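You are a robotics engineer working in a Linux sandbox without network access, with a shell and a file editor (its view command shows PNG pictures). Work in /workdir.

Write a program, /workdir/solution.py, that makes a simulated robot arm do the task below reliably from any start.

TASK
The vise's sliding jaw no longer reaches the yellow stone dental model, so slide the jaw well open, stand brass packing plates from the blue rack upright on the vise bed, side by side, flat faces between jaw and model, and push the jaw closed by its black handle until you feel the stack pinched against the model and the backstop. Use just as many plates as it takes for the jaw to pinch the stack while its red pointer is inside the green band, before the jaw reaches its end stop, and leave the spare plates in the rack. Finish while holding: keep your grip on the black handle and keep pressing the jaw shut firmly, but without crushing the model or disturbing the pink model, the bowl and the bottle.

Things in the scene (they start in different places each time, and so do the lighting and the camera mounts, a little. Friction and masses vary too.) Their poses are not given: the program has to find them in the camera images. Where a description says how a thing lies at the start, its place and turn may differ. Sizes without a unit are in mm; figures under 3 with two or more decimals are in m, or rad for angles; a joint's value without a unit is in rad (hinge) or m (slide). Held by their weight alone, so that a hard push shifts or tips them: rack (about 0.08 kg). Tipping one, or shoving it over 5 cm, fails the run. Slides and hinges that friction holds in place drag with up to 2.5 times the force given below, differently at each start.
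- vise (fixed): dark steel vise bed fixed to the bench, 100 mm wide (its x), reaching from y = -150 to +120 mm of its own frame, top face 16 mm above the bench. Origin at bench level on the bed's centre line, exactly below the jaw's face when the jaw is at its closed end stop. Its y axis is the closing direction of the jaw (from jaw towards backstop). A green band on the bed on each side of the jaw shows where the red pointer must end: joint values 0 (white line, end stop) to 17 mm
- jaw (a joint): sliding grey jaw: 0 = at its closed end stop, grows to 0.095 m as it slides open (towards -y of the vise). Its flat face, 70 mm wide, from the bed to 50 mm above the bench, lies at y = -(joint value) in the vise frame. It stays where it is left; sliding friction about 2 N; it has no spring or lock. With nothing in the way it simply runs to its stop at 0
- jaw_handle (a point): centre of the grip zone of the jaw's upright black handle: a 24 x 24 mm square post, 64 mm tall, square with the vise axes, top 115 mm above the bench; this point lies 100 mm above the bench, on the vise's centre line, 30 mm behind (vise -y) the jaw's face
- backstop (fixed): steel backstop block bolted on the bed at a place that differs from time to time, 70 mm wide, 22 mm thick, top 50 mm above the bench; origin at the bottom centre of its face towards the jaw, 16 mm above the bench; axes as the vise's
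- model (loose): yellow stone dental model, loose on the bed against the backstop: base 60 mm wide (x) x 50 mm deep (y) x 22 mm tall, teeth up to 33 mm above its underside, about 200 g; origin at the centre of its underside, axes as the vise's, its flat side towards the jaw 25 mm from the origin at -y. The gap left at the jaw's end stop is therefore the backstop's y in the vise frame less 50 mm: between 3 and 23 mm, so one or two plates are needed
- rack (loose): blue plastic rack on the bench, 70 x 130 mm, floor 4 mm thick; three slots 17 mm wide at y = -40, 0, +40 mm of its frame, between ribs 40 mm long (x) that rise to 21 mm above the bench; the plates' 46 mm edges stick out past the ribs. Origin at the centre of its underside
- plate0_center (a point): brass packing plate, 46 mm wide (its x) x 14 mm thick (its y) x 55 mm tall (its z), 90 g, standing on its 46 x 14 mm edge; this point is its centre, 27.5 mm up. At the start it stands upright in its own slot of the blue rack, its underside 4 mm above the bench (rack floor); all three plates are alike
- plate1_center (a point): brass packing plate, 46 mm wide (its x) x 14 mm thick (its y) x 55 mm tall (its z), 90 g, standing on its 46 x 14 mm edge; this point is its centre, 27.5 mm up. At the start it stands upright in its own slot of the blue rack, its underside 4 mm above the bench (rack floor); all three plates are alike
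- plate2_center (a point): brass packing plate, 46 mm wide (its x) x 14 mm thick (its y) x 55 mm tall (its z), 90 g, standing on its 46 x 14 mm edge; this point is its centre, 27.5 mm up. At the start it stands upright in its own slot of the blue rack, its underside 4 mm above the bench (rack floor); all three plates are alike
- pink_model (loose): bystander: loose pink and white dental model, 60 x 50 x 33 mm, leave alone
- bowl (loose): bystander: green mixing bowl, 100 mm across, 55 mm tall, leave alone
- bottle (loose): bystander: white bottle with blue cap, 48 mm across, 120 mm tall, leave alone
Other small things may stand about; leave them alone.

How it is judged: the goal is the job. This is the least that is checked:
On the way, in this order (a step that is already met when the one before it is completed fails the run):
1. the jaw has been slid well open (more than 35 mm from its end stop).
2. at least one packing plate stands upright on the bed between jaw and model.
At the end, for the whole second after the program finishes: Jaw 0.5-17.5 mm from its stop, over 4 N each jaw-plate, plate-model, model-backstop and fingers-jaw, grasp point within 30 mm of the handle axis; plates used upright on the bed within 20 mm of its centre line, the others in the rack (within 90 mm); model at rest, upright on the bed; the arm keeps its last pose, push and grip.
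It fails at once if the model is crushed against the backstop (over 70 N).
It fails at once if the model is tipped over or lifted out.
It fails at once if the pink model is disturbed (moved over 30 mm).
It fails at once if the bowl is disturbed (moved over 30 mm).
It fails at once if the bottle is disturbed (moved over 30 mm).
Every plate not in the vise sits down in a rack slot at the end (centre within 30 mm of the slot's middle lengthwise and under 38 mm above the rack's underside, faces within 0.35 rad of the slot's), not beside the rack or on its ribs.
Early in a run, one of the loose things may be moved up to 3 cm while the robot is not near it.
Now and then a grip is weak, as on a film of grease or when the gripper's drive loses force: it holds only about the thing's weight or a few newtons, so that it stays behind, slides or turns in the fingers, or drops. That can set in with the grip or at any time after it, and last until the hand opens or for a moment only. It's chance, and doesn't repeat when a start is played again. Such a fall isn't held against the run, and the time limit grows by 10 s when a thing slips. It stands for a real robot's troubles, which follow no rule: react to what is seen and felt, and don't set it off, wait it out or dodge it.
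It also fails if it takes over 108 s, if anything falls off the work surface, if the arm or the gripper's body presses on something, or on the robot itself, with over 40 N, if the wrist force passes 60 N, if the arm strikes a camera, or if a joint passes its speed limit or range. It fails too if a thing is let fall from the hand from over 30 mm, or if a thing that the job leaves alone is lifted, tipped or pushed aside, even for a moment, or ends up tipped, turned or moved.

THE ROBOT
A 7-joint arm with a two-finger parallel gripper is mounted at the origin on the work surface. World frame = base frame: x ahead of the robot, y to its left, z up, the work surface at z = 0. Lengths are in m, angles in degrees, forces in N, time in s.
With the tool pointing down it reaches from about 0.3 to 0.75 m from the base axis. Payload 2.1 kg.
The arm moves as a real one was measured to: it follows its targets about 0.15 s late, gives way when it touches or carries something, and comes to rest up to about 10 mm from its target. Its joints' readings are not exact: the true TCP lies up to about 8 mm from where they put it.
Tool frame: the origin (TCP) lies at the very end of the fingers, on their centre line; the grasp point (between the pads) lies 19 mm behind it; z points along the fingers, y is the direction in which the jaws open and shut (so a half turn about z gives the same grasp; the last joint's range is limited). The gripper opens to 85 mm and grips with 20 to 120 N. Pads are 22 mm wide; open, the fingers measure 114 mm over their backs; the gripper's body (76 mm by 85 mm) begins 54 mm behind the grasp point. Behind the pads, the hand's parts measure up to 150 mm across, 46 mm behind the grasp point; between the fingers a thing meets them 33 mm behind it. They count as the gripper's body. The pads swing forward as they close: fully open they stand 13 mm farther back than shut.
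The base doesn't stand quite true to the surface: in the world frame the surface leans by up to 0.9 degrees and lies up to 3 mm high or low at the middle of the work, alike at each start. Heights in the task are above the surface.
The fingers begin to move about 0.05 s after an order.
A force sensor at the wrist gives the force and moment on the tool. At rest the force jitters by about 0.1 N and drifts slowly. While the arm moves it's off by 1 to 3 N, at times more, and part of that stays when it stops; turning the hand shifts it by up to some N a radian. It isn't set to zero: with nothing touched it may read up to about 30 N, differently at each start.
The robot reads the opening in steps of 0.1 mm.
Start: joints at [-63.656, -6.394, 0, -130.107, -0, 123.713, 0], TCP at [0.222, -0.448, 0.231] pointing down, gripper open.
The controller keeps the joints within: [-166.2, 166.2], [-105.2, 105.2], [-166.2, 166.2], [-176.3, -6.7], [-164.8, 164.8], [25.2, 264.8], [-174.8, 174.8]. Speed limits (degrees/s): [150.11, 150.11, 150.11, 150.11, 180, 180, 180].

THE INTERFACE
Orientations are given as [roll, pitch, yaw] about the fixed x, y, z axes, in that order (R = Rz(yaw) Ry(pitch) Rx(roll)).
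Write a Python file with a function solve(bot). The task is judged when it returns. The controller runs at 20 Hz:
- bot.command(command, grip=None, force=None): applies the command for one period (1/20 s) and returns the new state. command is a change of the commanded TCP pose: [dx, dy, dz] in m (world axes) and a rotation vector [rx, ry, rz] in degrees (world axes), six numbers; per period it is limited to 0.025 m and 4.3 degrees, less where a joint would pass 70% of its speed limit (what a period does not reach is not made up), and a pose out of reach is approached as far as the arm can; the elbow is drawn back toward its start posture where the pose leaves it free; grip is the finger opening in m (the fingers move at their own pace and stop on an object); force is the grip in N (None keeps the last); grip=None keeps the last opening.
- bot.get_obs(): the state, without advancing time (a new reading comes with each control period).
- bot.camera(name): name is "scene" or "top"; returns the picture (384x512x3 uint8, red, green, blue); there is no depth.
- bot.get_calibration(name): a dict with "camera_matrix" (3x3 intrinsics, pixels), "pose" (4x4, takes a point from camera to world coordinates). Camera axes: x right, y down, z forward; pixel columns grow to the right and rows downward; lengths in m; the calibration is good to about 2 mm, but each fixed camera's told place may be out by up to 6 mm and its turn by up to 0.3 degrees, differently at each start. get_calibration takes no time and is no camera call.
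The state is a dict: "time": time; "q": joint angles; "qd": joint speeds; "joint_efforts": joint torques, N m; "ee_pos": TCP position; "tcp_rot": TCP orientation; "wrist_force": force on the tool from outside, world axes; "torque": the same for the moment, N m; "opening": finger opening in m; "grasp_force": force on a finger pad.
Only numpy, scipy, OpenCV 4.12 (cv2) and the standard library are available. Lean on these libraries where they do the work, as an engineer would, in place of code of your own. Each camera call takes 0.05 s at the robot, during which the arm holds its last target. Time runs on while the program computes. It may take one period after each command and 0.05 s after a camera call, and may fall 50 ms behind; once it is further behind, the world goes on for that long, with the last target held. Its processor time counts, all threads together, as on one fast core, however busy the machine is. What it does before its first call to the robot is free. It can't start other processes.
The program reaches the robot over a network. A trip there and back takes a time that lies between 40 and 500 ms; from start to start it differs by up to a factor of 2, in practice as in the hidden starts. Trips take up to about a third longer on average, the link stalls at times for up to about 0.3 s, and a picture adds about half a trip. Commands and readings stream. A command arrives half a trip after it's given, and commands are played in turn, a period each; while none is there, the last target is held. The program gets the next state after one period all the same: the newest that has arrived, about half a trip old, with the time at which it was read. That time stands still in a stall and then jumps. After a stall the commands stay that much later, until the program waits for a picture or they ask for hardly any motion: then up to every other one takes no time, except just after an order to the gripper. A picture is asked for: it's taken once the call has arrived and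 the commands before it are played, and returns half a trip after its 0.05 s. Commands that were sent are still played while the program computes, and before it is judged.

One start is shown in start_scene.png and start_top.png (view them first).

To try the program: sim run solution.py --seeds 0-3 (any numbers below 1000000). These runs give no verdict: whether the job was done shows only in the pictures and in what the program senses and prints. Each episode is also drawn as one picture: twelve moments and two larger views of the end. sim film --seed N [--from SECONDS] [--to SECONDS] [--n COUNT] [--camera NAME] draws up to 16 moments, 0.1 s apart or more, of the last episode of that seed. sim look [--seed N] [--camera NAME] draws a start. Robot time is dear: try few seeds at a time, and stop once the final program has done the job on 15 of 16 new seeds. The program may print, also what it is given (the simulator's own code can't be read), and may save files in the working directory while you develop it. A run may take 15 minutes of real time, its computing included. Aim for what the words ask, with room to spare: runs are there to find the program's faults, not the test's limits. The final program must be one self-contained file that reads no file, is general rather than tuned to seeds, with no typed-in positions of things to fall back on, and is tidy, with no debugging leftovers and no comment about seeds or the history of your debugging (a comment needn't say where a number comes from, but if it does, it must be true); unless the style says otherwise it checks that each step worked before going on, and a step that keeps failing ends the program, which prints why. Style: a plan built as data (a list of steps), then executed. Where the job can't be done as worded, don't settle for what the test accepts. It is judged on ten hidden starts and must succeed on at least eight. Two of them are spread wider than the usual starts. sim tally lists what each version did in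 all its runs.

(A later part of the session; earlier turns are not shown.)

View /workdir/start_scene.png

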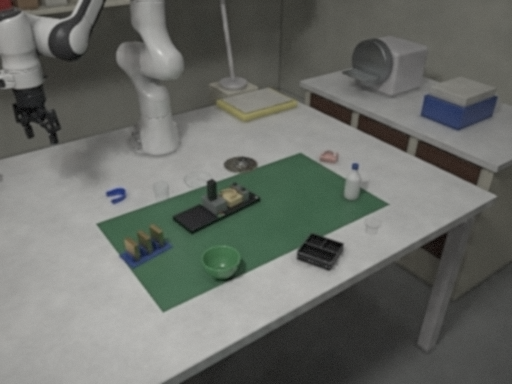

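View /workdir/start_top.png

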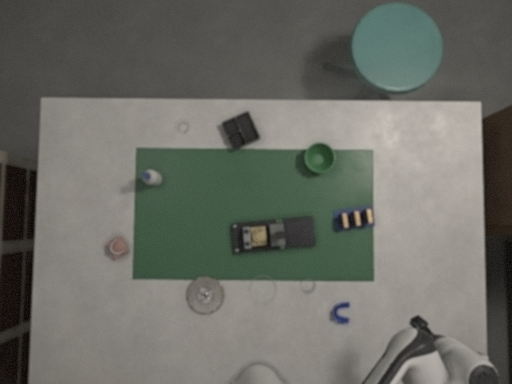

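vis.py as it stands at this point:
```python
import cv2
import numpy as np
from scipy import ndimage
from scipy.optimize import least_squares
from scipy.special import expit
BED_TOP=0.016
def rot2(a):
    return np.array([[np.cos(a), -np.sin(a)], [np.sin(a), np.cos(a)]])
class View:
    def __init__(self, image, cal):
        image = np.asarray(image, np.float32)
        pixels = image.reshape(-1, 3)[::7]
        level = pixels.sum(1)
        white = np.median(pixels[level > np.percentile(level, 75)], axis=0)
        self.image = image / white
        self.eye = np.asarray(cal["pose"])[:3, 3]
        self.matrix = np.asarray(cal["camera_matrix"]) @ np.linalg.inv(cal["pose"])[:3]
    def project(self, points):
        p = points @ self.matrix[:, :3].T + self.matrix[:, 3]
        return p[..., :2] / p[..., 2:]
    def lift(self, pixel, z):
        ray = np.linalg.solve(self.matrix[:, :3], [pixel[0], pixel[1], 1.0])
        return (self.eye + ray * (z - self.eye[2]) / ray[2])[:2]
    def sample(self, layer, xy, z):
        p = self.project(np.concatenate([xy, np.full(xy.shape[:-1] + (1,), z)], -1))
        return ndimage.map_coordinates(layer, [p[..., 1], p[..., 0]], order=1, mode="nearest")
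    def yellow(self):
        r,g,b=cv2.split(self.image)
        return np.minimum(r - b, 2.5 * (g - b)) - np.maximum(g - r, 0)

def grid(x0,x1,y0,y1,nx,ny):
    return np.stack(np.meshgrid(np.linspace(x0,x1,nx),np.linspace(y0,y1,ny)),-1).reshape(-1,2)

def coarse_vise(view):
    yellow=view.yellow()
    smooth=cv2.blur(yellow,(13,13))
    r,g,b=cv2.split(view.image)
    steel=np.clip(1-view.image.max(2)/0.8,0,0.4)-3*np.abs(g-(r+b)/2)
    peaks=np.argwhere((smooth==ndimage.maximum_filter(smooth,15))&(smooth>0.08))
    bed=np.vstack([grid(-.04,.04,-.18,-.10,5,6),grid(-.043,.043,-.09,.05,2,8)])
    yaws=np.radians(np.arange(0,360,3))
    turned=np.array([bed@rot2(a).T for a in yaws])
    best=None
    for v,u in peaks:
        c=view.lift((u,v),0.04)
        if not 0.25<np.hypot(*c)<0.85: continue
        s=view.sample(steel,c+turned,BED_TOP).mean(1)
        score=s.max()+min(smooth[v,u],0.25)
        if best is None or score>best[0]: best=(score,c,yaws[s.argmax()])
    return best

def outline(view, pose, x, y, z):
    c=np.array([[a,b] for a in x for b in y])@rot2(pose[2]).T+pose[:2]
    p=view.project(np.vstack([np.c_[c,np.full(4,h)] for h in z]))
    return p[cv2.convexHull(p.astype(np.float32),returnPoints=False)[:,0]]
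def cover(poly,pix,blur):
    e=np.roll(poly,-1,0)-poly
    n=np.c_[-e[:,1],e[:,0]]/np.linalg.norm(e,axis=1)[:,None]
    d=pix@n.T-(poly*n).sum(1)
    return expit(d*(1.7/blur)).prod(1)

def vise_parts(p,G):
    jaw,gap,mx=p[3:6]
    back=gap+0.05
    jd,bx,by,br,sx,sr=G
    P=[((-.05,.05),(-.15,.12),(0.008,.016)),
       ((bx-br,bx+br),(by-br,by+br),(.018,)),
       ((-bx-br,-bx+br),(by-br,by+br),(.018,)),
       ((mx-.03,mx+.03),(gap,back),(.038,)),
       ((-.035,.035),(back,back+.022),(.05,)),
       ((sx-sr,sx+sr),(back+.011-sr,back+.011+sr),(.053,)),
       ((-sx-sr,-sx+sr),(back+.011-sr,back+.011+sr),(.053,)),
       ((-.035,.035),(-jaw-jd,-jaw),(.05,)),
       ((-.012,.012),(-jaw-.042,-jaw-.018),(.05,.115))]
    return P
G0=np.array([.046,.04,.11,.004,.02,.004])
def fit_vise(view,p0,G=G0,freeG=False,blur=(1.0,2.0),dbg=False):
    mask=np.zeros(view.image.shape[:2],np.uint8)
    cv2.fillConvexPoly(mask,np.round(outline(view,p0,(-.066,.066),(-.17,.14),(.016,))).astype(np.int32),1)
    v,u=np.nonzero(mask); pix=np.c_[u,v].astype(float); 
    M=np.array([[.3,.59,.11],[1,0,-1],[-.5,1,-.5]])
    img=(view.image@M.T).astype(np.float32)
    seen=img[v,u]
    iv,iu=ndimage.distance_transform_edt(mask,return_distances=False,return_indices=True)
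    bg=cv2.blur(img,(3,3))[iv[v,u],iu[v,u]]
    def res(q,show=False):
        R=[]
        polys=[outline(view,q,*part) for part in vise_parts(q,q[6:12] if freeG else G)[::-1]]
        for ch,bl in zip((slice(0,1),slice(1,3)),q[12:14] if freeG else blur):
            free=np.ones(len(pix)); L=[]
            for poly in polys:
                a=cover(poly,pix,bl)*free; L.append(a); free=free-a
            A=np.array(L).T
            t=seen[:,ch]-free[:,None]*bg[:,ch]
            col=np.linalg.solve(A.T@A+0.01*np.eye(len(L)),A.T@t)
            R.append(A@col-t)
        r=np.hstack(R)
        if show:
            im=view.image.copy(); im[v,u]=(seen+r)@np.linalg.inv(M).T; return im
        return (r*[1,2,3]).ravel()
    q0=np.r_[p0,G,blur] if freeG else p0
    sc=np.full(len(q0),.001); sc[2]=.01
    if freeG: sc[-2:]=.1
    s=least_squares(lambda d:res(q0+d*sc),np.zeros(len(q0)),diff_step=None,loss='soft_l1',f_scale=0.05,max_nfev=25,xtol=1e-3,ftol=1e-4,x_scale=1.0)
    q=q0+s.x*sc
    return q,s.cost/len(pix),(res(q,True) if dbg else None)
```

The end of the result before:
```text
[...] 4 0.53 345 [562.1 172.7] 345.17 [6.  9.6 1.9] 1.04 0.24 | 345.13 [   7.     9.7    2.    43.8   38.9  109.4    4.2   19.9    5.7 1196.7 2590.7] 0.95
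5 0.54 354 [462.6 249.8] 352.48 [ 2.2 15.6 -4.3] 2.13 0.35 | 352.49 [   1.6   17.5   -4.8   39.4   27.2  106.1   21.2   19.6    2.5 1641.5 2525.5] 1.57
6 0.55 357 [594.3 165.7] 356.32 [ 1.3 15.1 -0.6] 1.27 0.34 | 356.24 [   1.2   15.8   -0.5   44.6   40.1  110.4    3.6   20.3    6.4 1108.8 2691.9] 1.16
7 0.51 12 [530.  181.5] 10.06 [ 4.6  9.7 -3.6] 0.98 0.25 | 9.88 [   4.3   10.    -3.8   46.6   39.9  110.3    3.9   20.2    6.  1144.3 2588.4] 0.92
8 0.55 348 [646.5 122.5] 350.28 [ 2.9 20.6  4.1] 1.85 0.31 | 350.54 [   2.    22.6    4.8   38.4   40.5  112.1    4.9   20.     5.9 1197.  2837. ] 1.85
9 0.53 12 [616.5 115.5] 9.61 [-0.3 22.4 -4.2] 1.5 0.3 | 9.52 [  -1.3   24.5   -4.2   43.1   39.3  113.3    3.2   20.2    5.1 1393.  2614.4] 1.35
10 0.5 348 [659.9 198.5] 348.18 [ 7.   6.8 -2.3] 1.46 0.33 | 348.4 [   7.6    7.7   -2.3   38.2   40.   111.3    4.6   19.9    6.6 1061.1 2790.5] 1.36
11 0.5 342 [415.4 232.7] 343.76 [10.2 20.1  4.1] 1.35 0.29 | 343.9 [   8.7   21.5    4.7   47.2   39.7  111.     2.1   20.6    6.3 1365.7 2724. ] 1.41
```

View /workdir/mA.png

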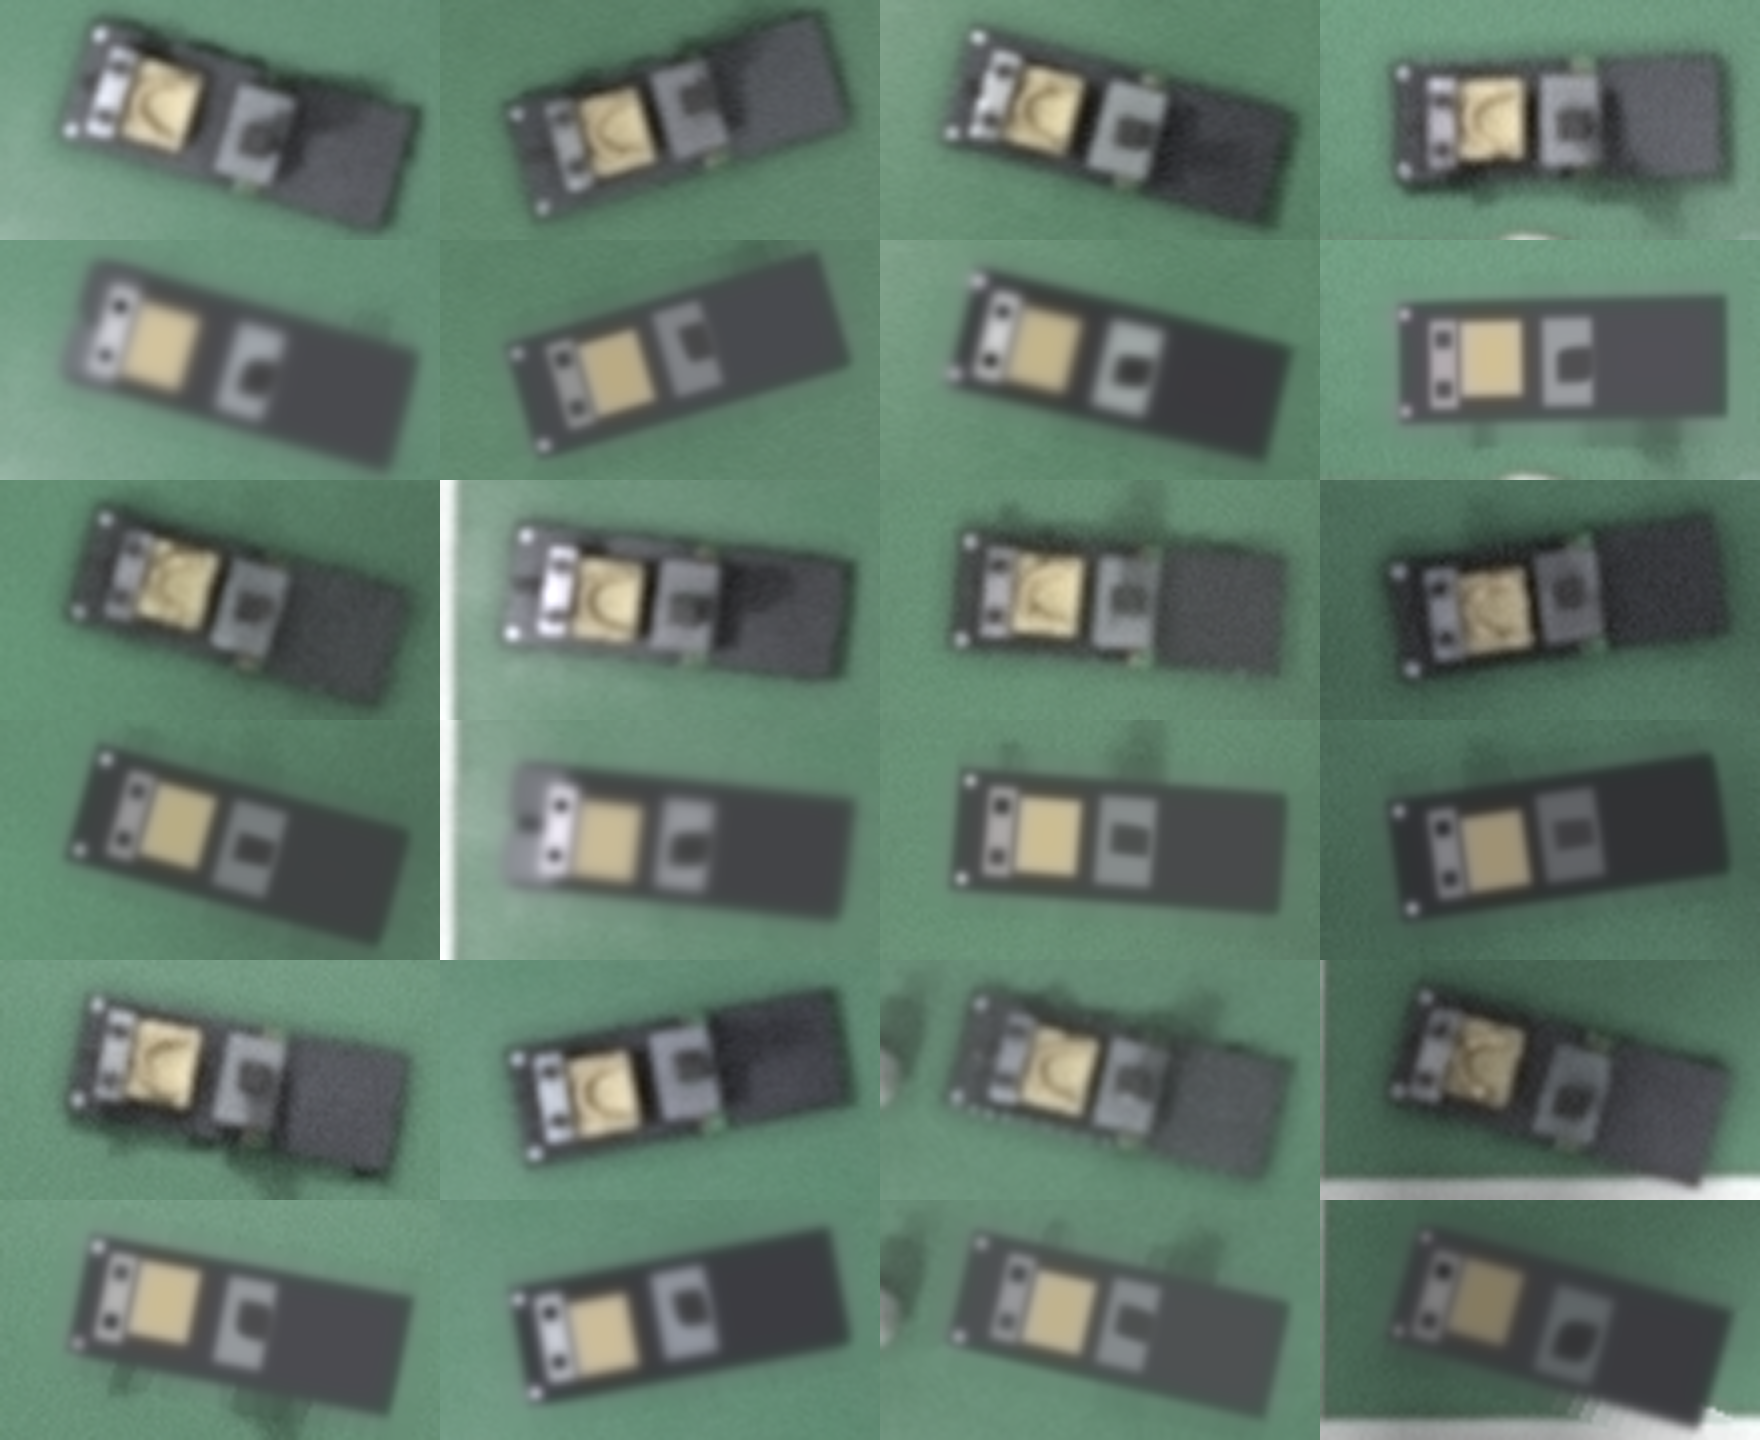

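```bash
cd /workdir; sed -i 's/blur=(1.0,2.0)/blur=(1.1,2.7)/; s/G0=np.array(.*/G0=np.array([.045,.04,.11,.004,.02,.0055])/' vis.py; cp vis.py ex.py; cat >> ex.py <<'E'
import pickle
from scipy.spatial.transform import Rotation as Rot
def solve(bot):
    v=View(bot.camera('top'),bot.get_calibration('top'))
    s,c,yaw=coarse_vise(v)
    q,_,_=fit_vise(v,np.r_[c-rot2(yaw)@[0,.038],yaw,.004,.013,0]);print(q)
    o=bot.get_obs();L=[]
    S=dict(p=o['ee_pos'].copy(),yaw=o['tcp_rot'][2],tag='')
    def step(dp=np.zeros(3),dy=0,g=None,f=None):
        o=bot.command([*dp,0,0,dy],g,f);S['p']=S['p']+dp;S['yaw']+=dy
        L.append(dict(o,cmd=S['p'].copy(),cyaw=S['yaw'],tag=S['tag']));return o
    def go(p,y,T):
        d=np.array(p)-S['p'];dy=y-S['yaw'];n=int(T*20);u=np.linspace(0,1,n+1);u=np.diff(3*u**2-2*u**3)
        for k in u: step(d*k,dy*k)
    def wait(T,g=None,f=None):
        for _ in range(int(T*20)): step(g=g,f=f)
    h=q[:2]+rot2(q[2])@[0,-q[3]-.03];Y=(np.degrees(q[2])+180)%360-180
    ex=np.r_[rot2(q[2])[:,0],0];ey=np.r_[rot2(q[2])[:,1],0]
    go([*h,.17],Y-90,3);wait(1.5)
    go([*h,.083],Y-90,1);wait(1.5)
    wait(2,0,20)
    go(S['p']+ex*.005,S['yaw'],.5);wait(1)
    go(S['p']-ex*.01,S['yaw'],1);wait(1)
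    go(S['p']+ex*.005,S['yaw'],.5);wait(1)
    wait(1,.085)
    go([*h,.15],Y-90,.7);go([*h,.15],Y,1.8);wait(1);go([*(h-.006*ey[:2]),.083],Y,1);wait(1)
    wait(2,0,40)
    go(S['p']-ey*.06,S['yaw'],2);wait(1)
    b=L[-1]['wrist_force']
    for i in range(150):
        o=step(ey*.0008)
        if (o['wrist_force']-b)@ey<-22:break
    wait(2)
    go(S['p']-ey*.03,S['yaw'],1);wait(1);wait(1,.085)
    pickle.dump((q,L),open('data/ex.pkl','wb'))
E
sim run ex.py --seeds 4; cat > pl.py <<'E'
import pickle,numpy as np,sys
import cv2
def plot(t,rows,fn,W=1800,H=190):
    im=np.full((H*len(rows),W,3),255,np.uint8)
    for k,(name,Y) in enumerate(rows):
        Y=np.asarray(Y).reshape(len(t),-1);lo,hi=Y.min(),Y.max()+1e-9
        X=60+(t-t[0])/(t[-1]-t[0])*(W-70)
        st=10**np.floor(np.log10((hi-lo)/1.5)); st*= (2 if (hi-lo)/st>8 else 1)
        for g in np.arange(np.ceil(lo/st)*st,hi,st):
            y=int(k*H+H-10-(g-lo)/(hi-lo)*(H-20));cv2.line(im,(60,y),(W,y),(225,)*3);cv2.putText(im,'%g'%round(g,4),(2,y+4),0,.4,(0,0,0))
        for s in range(int(t[0])+1,int(t[-1])+1):
            x=int(60+(s-t[0])/(t[-1]-t[0])*(W-70));cv2.line(im,(x,k*H),(x,k*H+H),(235,)*3)
            if s%2==0:cv2.putText(im,str(s),(x,k*H+H-2),0,.35,(0,0,0))
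        for j in range(Y.shape[1]):
            cv2.polylines(im,[np.c_[X,k*H+H-10-(Y[:,j]-lo)/(hi-lo)*(H-20)].astype(np.int32)],False,[(0,0,255),(0,160,0),(255,0,0)][j],1,cv2.LINE_AA)
        cv2.putText(im,name,(70,k*H+14),0,.5,(0,0,0));cv2.line(im,(0,k*H),(W,k*H),(0,0,0))
    cv2.imwrite(fn,im)
if __name__=='__main__':
    q,L=pickle.load(open(sys.argv[1],'rb'))
    if len(sys.argv)>2: L=[l for l in L if float(sys.argv[2])<l['time']<float(sys.argv[3])]
    G=lambda k:np.array([l[k] for l in L])
    a=q[2];R=np.array([[np.cos(a),-np.sin(a),0],[np.sin(a),np.cos(a),0],[0,0,1]])
    t=G('time');e=G('ee_pos')
    rot=G('tcp_rot');rot=np.c_[(rot[:,0]%360)-180,rot[:,1],np.clip(rot[:,2]-G('cyaw'),-3,3)]
    plot(t,[('pos',np.clip(((e-[q[0],q[1],0])@R)*1e3,-120,200)),('err',np.clip((G('cmd')-e)@R*1e3,-25,25)),('F',(G('wrist_force')-G('wrist_force')[0])@R),('T',(G('torque')-G('torque')[0])@R),('rot',rot),('open/gf',np.c_[G('opening')*1e3,G('grasp_force')])],'p.png')
E
python3 pl.py data/ex.pkl
```

View /workdir/p.png

```text
seed 4: ran (38.99 s, 0.17 s of it while the program computed)
  peaks (forces smoothed over 0.04 s; joint_speed as a share of its limit): {'wrist_N': 22.08, 'joint_speed': 0.41}
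  printed:
    [5.61986826e-01 1.72205001e-01 6.02412142e+00 5.90836520e-03
     1.01760098e-02 1.91750787e-03]
seed 4 drawn, picture: /workdir/pics/film_13_4.png
1 run
```

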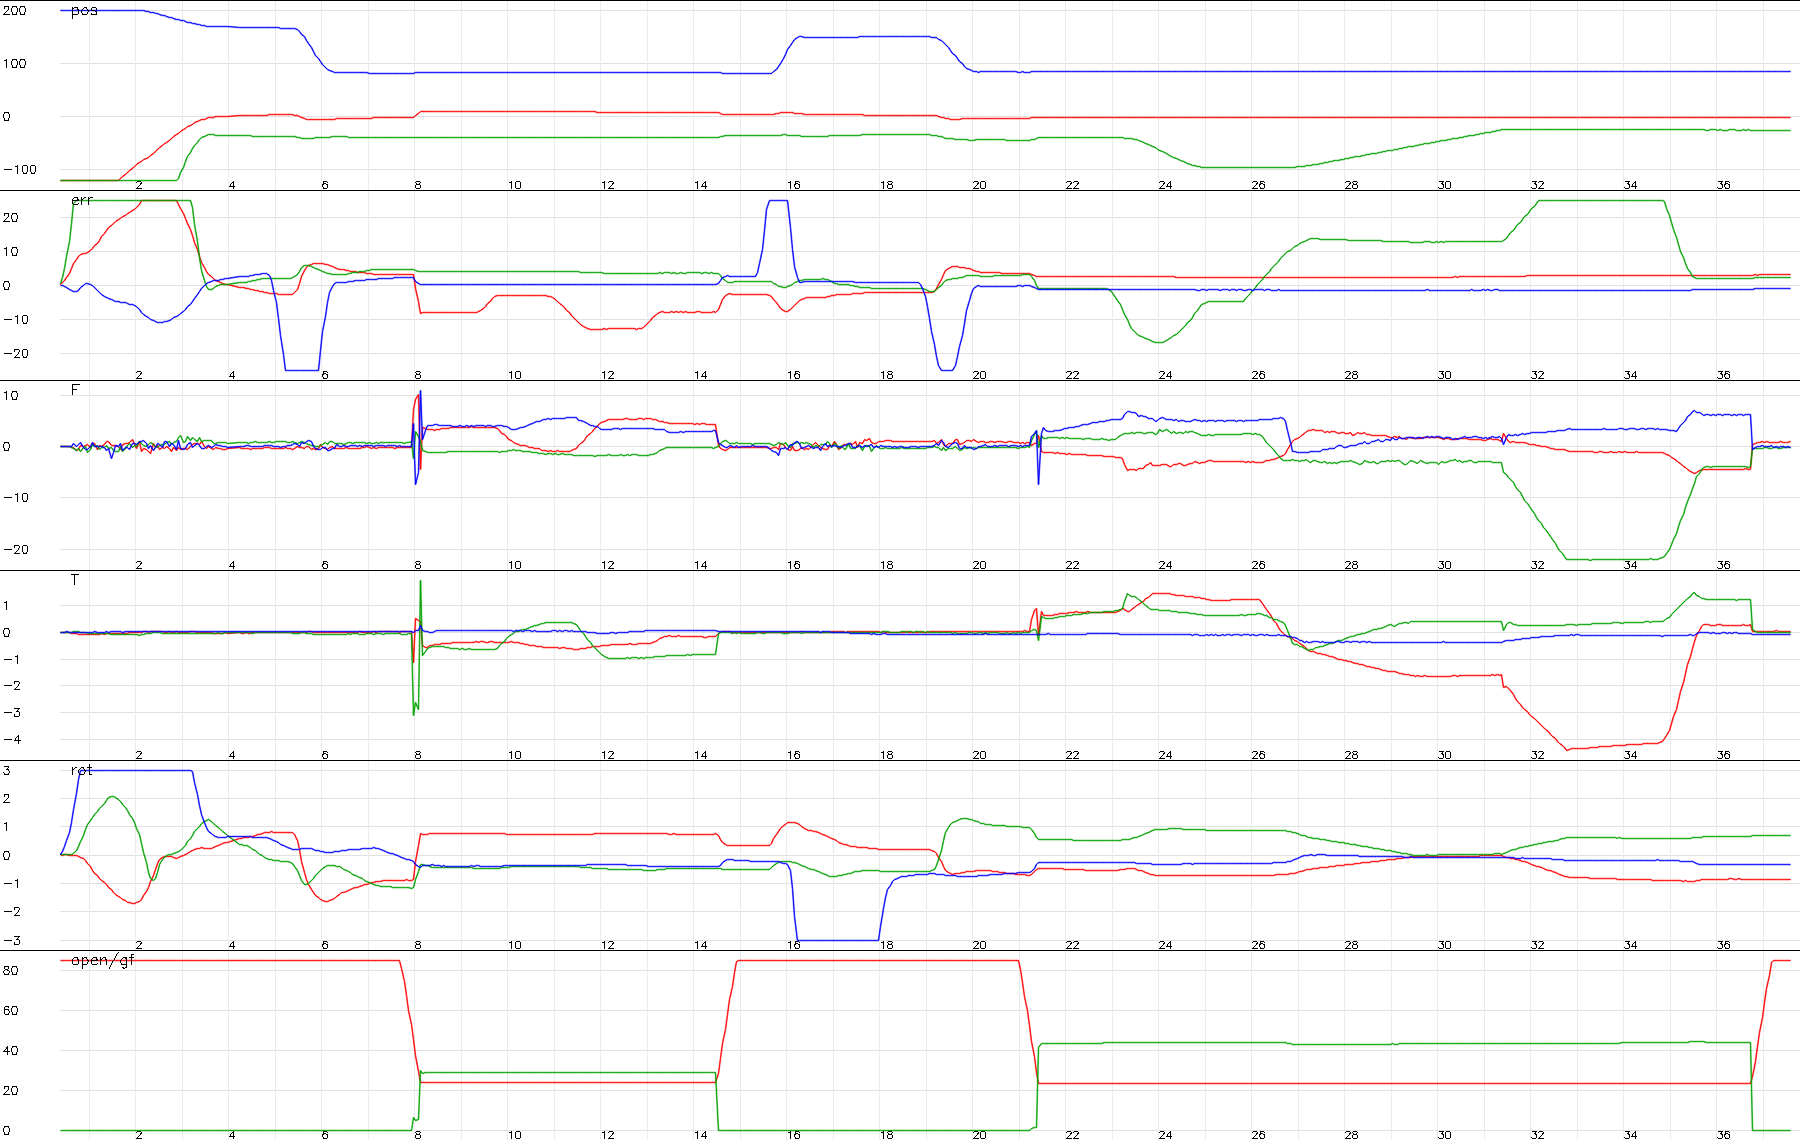

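```bash
cd /workdir; python3 -c "
import pickle,numpy as np
np.set_printoptions(precision=2,suppress=True,linewidth=200)
q,L=pickle.load(open('data/ex.pkl','rb'))
a=q[2];R=np.array([[np.cos(a),-np.sin(a),0],[np.sin(a),np.cos(a),0],[0,0,1]])
for l in L[::8]: print('%.2f'%l['time'],(l['ee_pos']-[q[0],q[1],0])@R*1e3,(l['cmd']-l['ee_pos'])@R*1e3,(l['wrist_force']-L[0]['wrist_force'])@R,l['opening'],round(l['grasp_force'],1))
print(np.unique(np.diff([l['time'] for l in L]).round(3),return_counts=True))
"
```

View /workdir/pics/film_13_4.png

```text
0.38 [-170.08 -686.46  231.24] [ 0.18  0.54 -0.05] [0. 0. 0.] 0.085386 0.0
0.78 [-168.11 -681.98  229.05] [ 8.41 35.05 -1.53] [-0.62 -0.4   0.52] 0.085386 0.0
1.18 [-149.13 -623.22  220.76] [12.31 63.85 -1.48] [-0.5   0.27  0.01] 0.085386 0.0
1.57 [-124.73 -517.61  212.99] [18.66 75.86 -4.78] [ 0.16 -0.85  0.17] 0.085386 0.0
1.98 [ -94.51 -391.99  202.09] [22.2  79.44 -6.05] [0.44 0.28 0.64] 0.085386 0.0
2.38 [ -70.21 -266.86  195.05] [ 29.85  76.57 -10.52] [ 0.65  0.42 -0.76] 0.085386 0.0
2.77 [ -41.76 -152.24  185.44] [ 26.71  58.75 -10.02] [-0.85  0.36  0.69] 0.085386 0.0
3.17 [-17.58 -68.25 176.08] [16.34 27.63 -5.63] [0.06 1.22 0.85] 0.085386 0.0
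3.58 [ -3.2  -34.51 169.15] [ 3.2  -1.4   0.85] [0.03 1.22 0.21] 0.085386 0.0
3.97 [ -0.17 -36.19 168.01] [0.17 0.28 1.99] [-0.41  0.71 -0.06] 0.085386 0.0
4.38 [  0.96 -36.67 167.42] [-0.96  0.76  2.58] [-0.38  0.81  0.17] 0.085386 0.0
4.78 [  2.17 -37.77 166.63] [-2.17  1.87  3.37] [-0.23  0.76  0.17] 0.085386 0.0
5.17 [  2.76 -37.7  166.04] [ -2.76   1.79 -20.55] [-0.38  0.97  0.11] 0.085386 0.0
5.58 [ -2.6  -40.96 154.8 ] [  2.6    5.05 -58.2 ] [-0.08  1.1   0.81] 0.085386 0.0
5.97 [ -6.39 -40.09 102.17] [  6.39   4.18 -19.17] [ 0.45  0.27 -0.5 ] 0.085386 0.0
6.38 [ -4.64 -38.89  82.3 ] [4.64 2.98 0.7 ] [-0.36  0.64  0.01] 0.085386 0.0
6.78 [ -3.82 -39.72  81.71] [3.82 3.81 1.29] [-0.31  0.78  0.04] 0.085386 0.0
7.17 [ -3.22 -40.53  81.27] [3.22 4.62 1.73] [-0.26  0.79  0.16] 0.085386 0.0
7.58 [ -3.13 -40.59  80.93] [3.13 4.68 2.07] [-0.25  0.86  0.2 ] 0.085386 0.0
7.97 [ -2.94 -40.46  80.72] [2.94 4.55 2.28] [ 7.32 -2.28  4.6 ] 0.04522 6.1
8.38 [  8.05 -39.83  82.82] [-8.05  3.92  0.18] [ 3.41 -1.09  4.16] 0.023674 28.9
8.78 [  8.04 -39.83  82.83] [-8.04  3.92  0.17] [ 3.71 -0.99  4.16] 0.023674 28.9
9.18 [  8.02 -39.83  82.83] [-8.02  3.92  0.17] [ 3.83 -0.91  4.04] 0.023674 28.9
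9.57 [  8.02 -39.83  82.83] [-5.52  3.93  0.17] [ 3.79 -0.98  4.11] 0.023674 28.9
9.97 [  8.08 -39.8   82.84] [-3.08  3.89  0.16] [ 1.92 -0.85  3.88] 0.023674 28.9
10.38 [  8.17 -39.8   82.89] [-3.17  3.89  0.11] [ 0.17 -0.83  4.05] 0.023674 28.9
10.78 [  8.22 -39.81  82.91] [-3.22  3.9   0.09] [-0.68 -1.39  5.31] 0.023674 29.1
11.18 [  8.17 -39.77  82.86] [-5.98  3.86  0.14] [-0.89 -1.41  5.57] 0.023674 29.1
11.57 [  8.11 -39.72  82.84] [-11.55   3.81   0.16] [ 0.61 -1.73  5.04] 0.023674 29.0
11.97 [  7.96 -39.47  82.83] [-12.96   3.56   0.17] [ 4.52 -1.64  3.49] 0.023674 28.8
12.38 [  7.92 -39.39  82.82] [-12.92   3.48   0.18] [ 5.35 -1.7   3.5 ] 0.023674 28.8
12.78 [  7.95 -39.36  82.86] [-12.95   3.45   0.14] [ 5.42 -1.59  3.49] 0.023674 28.8
13.18 [  7.93 -39.39  82.84] [-9.01  3.48  0.16] [ 5.25 -1.33  3.45] 0.023674 28.8
13.57 [  7.97 -39.45  82.85] [-7.97  3.54  0.15] [ 4.56 -0.11  2.7 ] 0.023674 28.7
13.97 [  7.95 -39.46  82.81] [-7.95  3.55  0.19] [ 4.46 -0.07  2.95] 0.023674 28.7
14.38 [  7.97 -39.44  82.85] [-7.97  3.54  0.15] [ 4.39 -0.17  3.03] 0.023674 28.7
14.78 [  2.62 -36.55  80.36] [-2.62  0.64  2.64] [-0.2   0.72  0.2 ] 0.065303 0.0
15.18 [  2.91 -37.04  80.36] [-2.91  1.13  2.64] [-0.15  0.64  0.08] 0.08498700000000001 0.0
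15.57 [  2.91 -37.01  80.39] [-2.91  1.1  22.15] [-0.2   0.7   0.09] 0.08498700000000001 0.0
15.97 [  7.74 -35.2  116.83] [-7.74 -0.71 32.2 ] [-0.19  0.78 -0.16] 0.08498700000000001 0.0
16.38 [  3.91 -37.48 149.05] [-3.91  1.58  0.95] [-0.51  0.67 -0.2 ] 0.08498700000000001 0.0
16.77 [  3.61 -37.67 148.92] [-3.61  1.77  1.08] [-0.32  0.51  0.11] 0.08498700000000001 0.0
17.18 [  2.8  -36.08 149.02] [-2.8   0.18  0.98] [-0.07  0.19 -0.16] 0.08498700000000001 0.0
17.57 [  2.46 -35.31 149.23] [-2.46 -0.6   0.77] [0.89 0.3  0.32] 0.08498700000000001 0.0
17.98 [  2.27 -34.96 149.28] [-2.27 -0.95  0.72] [ 1.03 -0.16 -0.09] 0.08498700000000001 0.0
18.38 [  2.26 -34.96 149.26] [-2.26 -0.94  0.74] [ 1.09 -0.35 -0.09] 0.08498700000000001 0.0
18.77 [  2.26 -34.96 149.27] [-2.26 -0.95  0.73] [ 1.1  -0.37  0.02] 0.08498700000000001 0.0
19.18 [  1.81 -35.75 148.56] [ -1.81  -1.85 -17.43] [1.23 0.1  0.3 ] 0.08498700000000001 0.0
19.57 [ -5.34 -42.79 119.02] [  5.34   1.82 -25.55] [ 0.58 -0.43  0.54] 0.08498700000000001 0.0
19.98 [ -4.49 -44.74  85.46] [ 4.49  2.84 -2.46] [ 1.06 -0.38 -0.2 ] 0.08498700000000001 0.0
20.38 [ -3.6  -44.42  83.37] [ 3.6   2.51 -0.37] [ 0.98 -0.22  0.08] 0.08498700000000001 0.0
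20.77 [ -3.45 -44.72  83.31] [ 3.45  2.81 -0.31] [ 0.94 -0.14  0.14] 0.08498700000000001 0.0
21.18 [ -3.3  -44.9   83.29] [ 3.3   2.99 -0.29] [ 0.74 -0.03  0.23] 0.05985 0.0
21.57 [ -2.52 -40.86  84.39] [ 2.52 -1.05 -1.39] [-1.11  1.58  3.19] 0.023541000000000003 43.5
21.98 [ -2.54 -40.88  84.37] [ 2.54 -1.03 -1.37] [-1.32  1.69  3.57] 0.023541000000000003 43.5
22.38 [ -2.48 -40.91  84.4 ] [ 2.48 -1.   -1.4 ] [-1.61  1.5   4.37] 0.023541000000000003 43.6
22.77 [ -2.5  -40.86  84.38] [ 2.5  -1.04 -1.38] [-1.79  1.52  5.  ] 0.023541000000000003 43.7
23.18 [ -2.51 -40.93  84.36] [ 2.51 -5.85 -1.36] [-2.15  2.12  5.36] 0.023541000000000003 43.9
23.57 [ -2.44 -46.09  84.35] [  2.44 -14.8   -1.35] [-4.2   2.75  5.93] 0.023541000000000003 43.9
23.98 [ -2.5  -61.66  84.39] [  2.5  -16.95  -1.39] [-3.75  2.58  5.22] 0.023541000000000003 43.8
24.38 [ -2.34 -79.72  84.43] [  2.34 -14.44  -1.43] [-3.49  2.61  5.34] 0.023541000000000003 43.8
24.77 [ -2.21 -93.28  84.45] [ 2.21 -8.51 -1.45] [-2.94  2.71  5.41] 0.023541000000000003 43.9
25.18 [ -2.16 -97.14  84.47] [ 2.16 -4.77 -1.47] [-2.81  2.3   5.07] 0.023541000000000003 43.8
25.57 [ -2.16 -97.17  84.46] [ 2.16 -4.74 -1.46] [-2.91  2.42  5.08] 0.023541000000000003 43.8
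25.98 [ -2.18 -97.14  84.47] [ 2.18 -2.37 -1.47] [-2.99  2.51  5.13] 0.023541000000000003 43.8
26.38 [ -2.19 -97.05  84.47] [ 2.19  3.94 -1.47] [-2.69  0.3   5.39] 0.023541000000000003 43.7
26.77 [ -2.24 -96.49  84.5 ] [ 2.24  9.78 -1.5 ] [-0.45 -2.69  3.13] 0.023541000000000003 43.5
27.18 [ -2.23 -93.45  84.57] [ 2.23 13.14 -1.57] [ 2.9  -2.53 -1.11] 0.023541000000000003 43.0
27.57 [ -2.24 -87.27  84.55] [ 2.24 13.36 -1.55] [ 2.79 -2.94 -0.48] 0.023541000000000003 43.0
27.98 [ -2.24 -80.76  84.53] [ 2.24 13.25 -1.53] [ 2.74 -2.94 -0.11] 0.023541000000000003 43.0
28.38 [ -2.22 -74.21  84.54] [ 2.22 13.1  -1.54] [ 2.64 -3.18  0.59] 0.023541000000000003 43.1
28.77 [ -2.22 -67.66  84.53] [ 2.22 12.95 -1.53] [ 2.24 -2.92  1.  ] 0.023541000000000003 43.1
29.18 [ -2.25 -61.06  84.5 ] [ 2.25 12.76 -1.5 ] [ 1.94 -2.71  1.72] 0.023541000000000003 43.2
29.57 [ -2.22 -54.5   84.51] [ 2.22 12.59 -1.51] [ 1.65 -3.32  1.77] 0.023541000000000003 43.3
29.98 [ -2.28 -48.18  84.5 ] [ 2.28 12.67 -1.5 ] [ 1.88 -3.02  1.98] 0.023541000000000003 43.3
30.38 [ -2.37 -41.77  84.47] [ 2.37 12.66 -1.47] [ 1.49 -2.57  1.54] 0.023541000000000003 43.3
30.77 [ -2.41 -35.38  84.5 ] [ 2.41 12.68 -1.5 ] [ 1.36 -3.04  2.03] 0.023541000000000003 43.3
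31.18 [ -2.49 -28.99  84.49] [ 2.49 12.68 -1.49] [ 1.36 -3.03  1.96] 0.023541000000000003 43.3
31.57 [ -2.55 -25.29  84.52] [ 2.55 15.38 -1.52] [ 0.88 -6.32  2.19] 0.023541000000000003 43.5
31.98 [ -2.69 -25.12  84.54] [ 2.69 21.61 -1.54] [  0.5  -11.72   2.57] 0.023541000000000003 43.5
32.38 [ -2.76 -24.98  84.59] [ 2.76 27.87 -1.59] [ -0.08 -17.     2.91] 0.023541000000000003 43.4
32.77 [ -2.82 -24.82  84.68] [ 2.82 30.91 -1.68] [ -0.8  -21.98   3.45] 0.023541000000000003 43.5
33.17 [ -2.84 -24.83  84.65] [ 2.84 30.92 -1.65] [ -1.02 -22.03   3.4 ] 0.023541000000000003 43.6
33.58 [ -2.81 -24.84  84.68] [ 2.81 30.93 -1.68] [ -1.03 -22.05   3.49] 0.023541000000000003 43.6
33.98 [ -2.8  -24.86  84.68] [ 2.8  30.95 -1.68] [ -1.11 -22.02   3.58] 0.023541000000000003 43.7
34.38 [ -2.82 -24.83  84.67] [ 2.82 30.92 -1.67] [ -1.11 -22.04   3.5 ] 0.023541000000000003 43.8
34.77 [ -2.76 -24.86  84.72] [ 2.76 27.83 -1.72] [ -1.18 -21.88   3.46] 0.023541000000000003 43.9
35.17 [ -2.68 -25.21  84.65] [ 2.68 11.86 -1.65] [ -3.11 -15.68   3.61] 0.023541000000000003 43.9
35.58 [ -2.69 -25.8   84.42] [ 2.69  1.89 -1.42] [-4.96 -5.91  6.62] 0.023541000000000003 44.3
35.98 [ -2.72 -25.88  84.39] [ 2.72  1.97 -1.39] [-4.43 -3.94  6.19] 0.023541000000000003 44.2
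36.38 [ -2.71 -25.88  84.44] [ 2.71  1.97 -1.44] [-4.4  -3.84  6.35] 0.023541000000000003 44.2
36.77 [ -2.79 -25.95  84.24] [ 2.79  2.04 -1.24] [ 0.44 -0.43 -0.48] 0.026999000000000002 0.0
37.17 [ -2.95 -26.08  84.02] [ 2.95  2.17 -1.02] [ 0.84 -0.3   0.15] 0.08392300000000001 0.0
37.58 [ -2.97 -26.07  84.01] [ 2.97  2.17 -1.01] [ 0.96 -0.21 -0.06] 0.08498700000000001 0.0
(array([0.  , 0.02, 0.04, 0.05, 0.08, 0.26]), array([  4,   1,   1, 736,   1,   1]))
```

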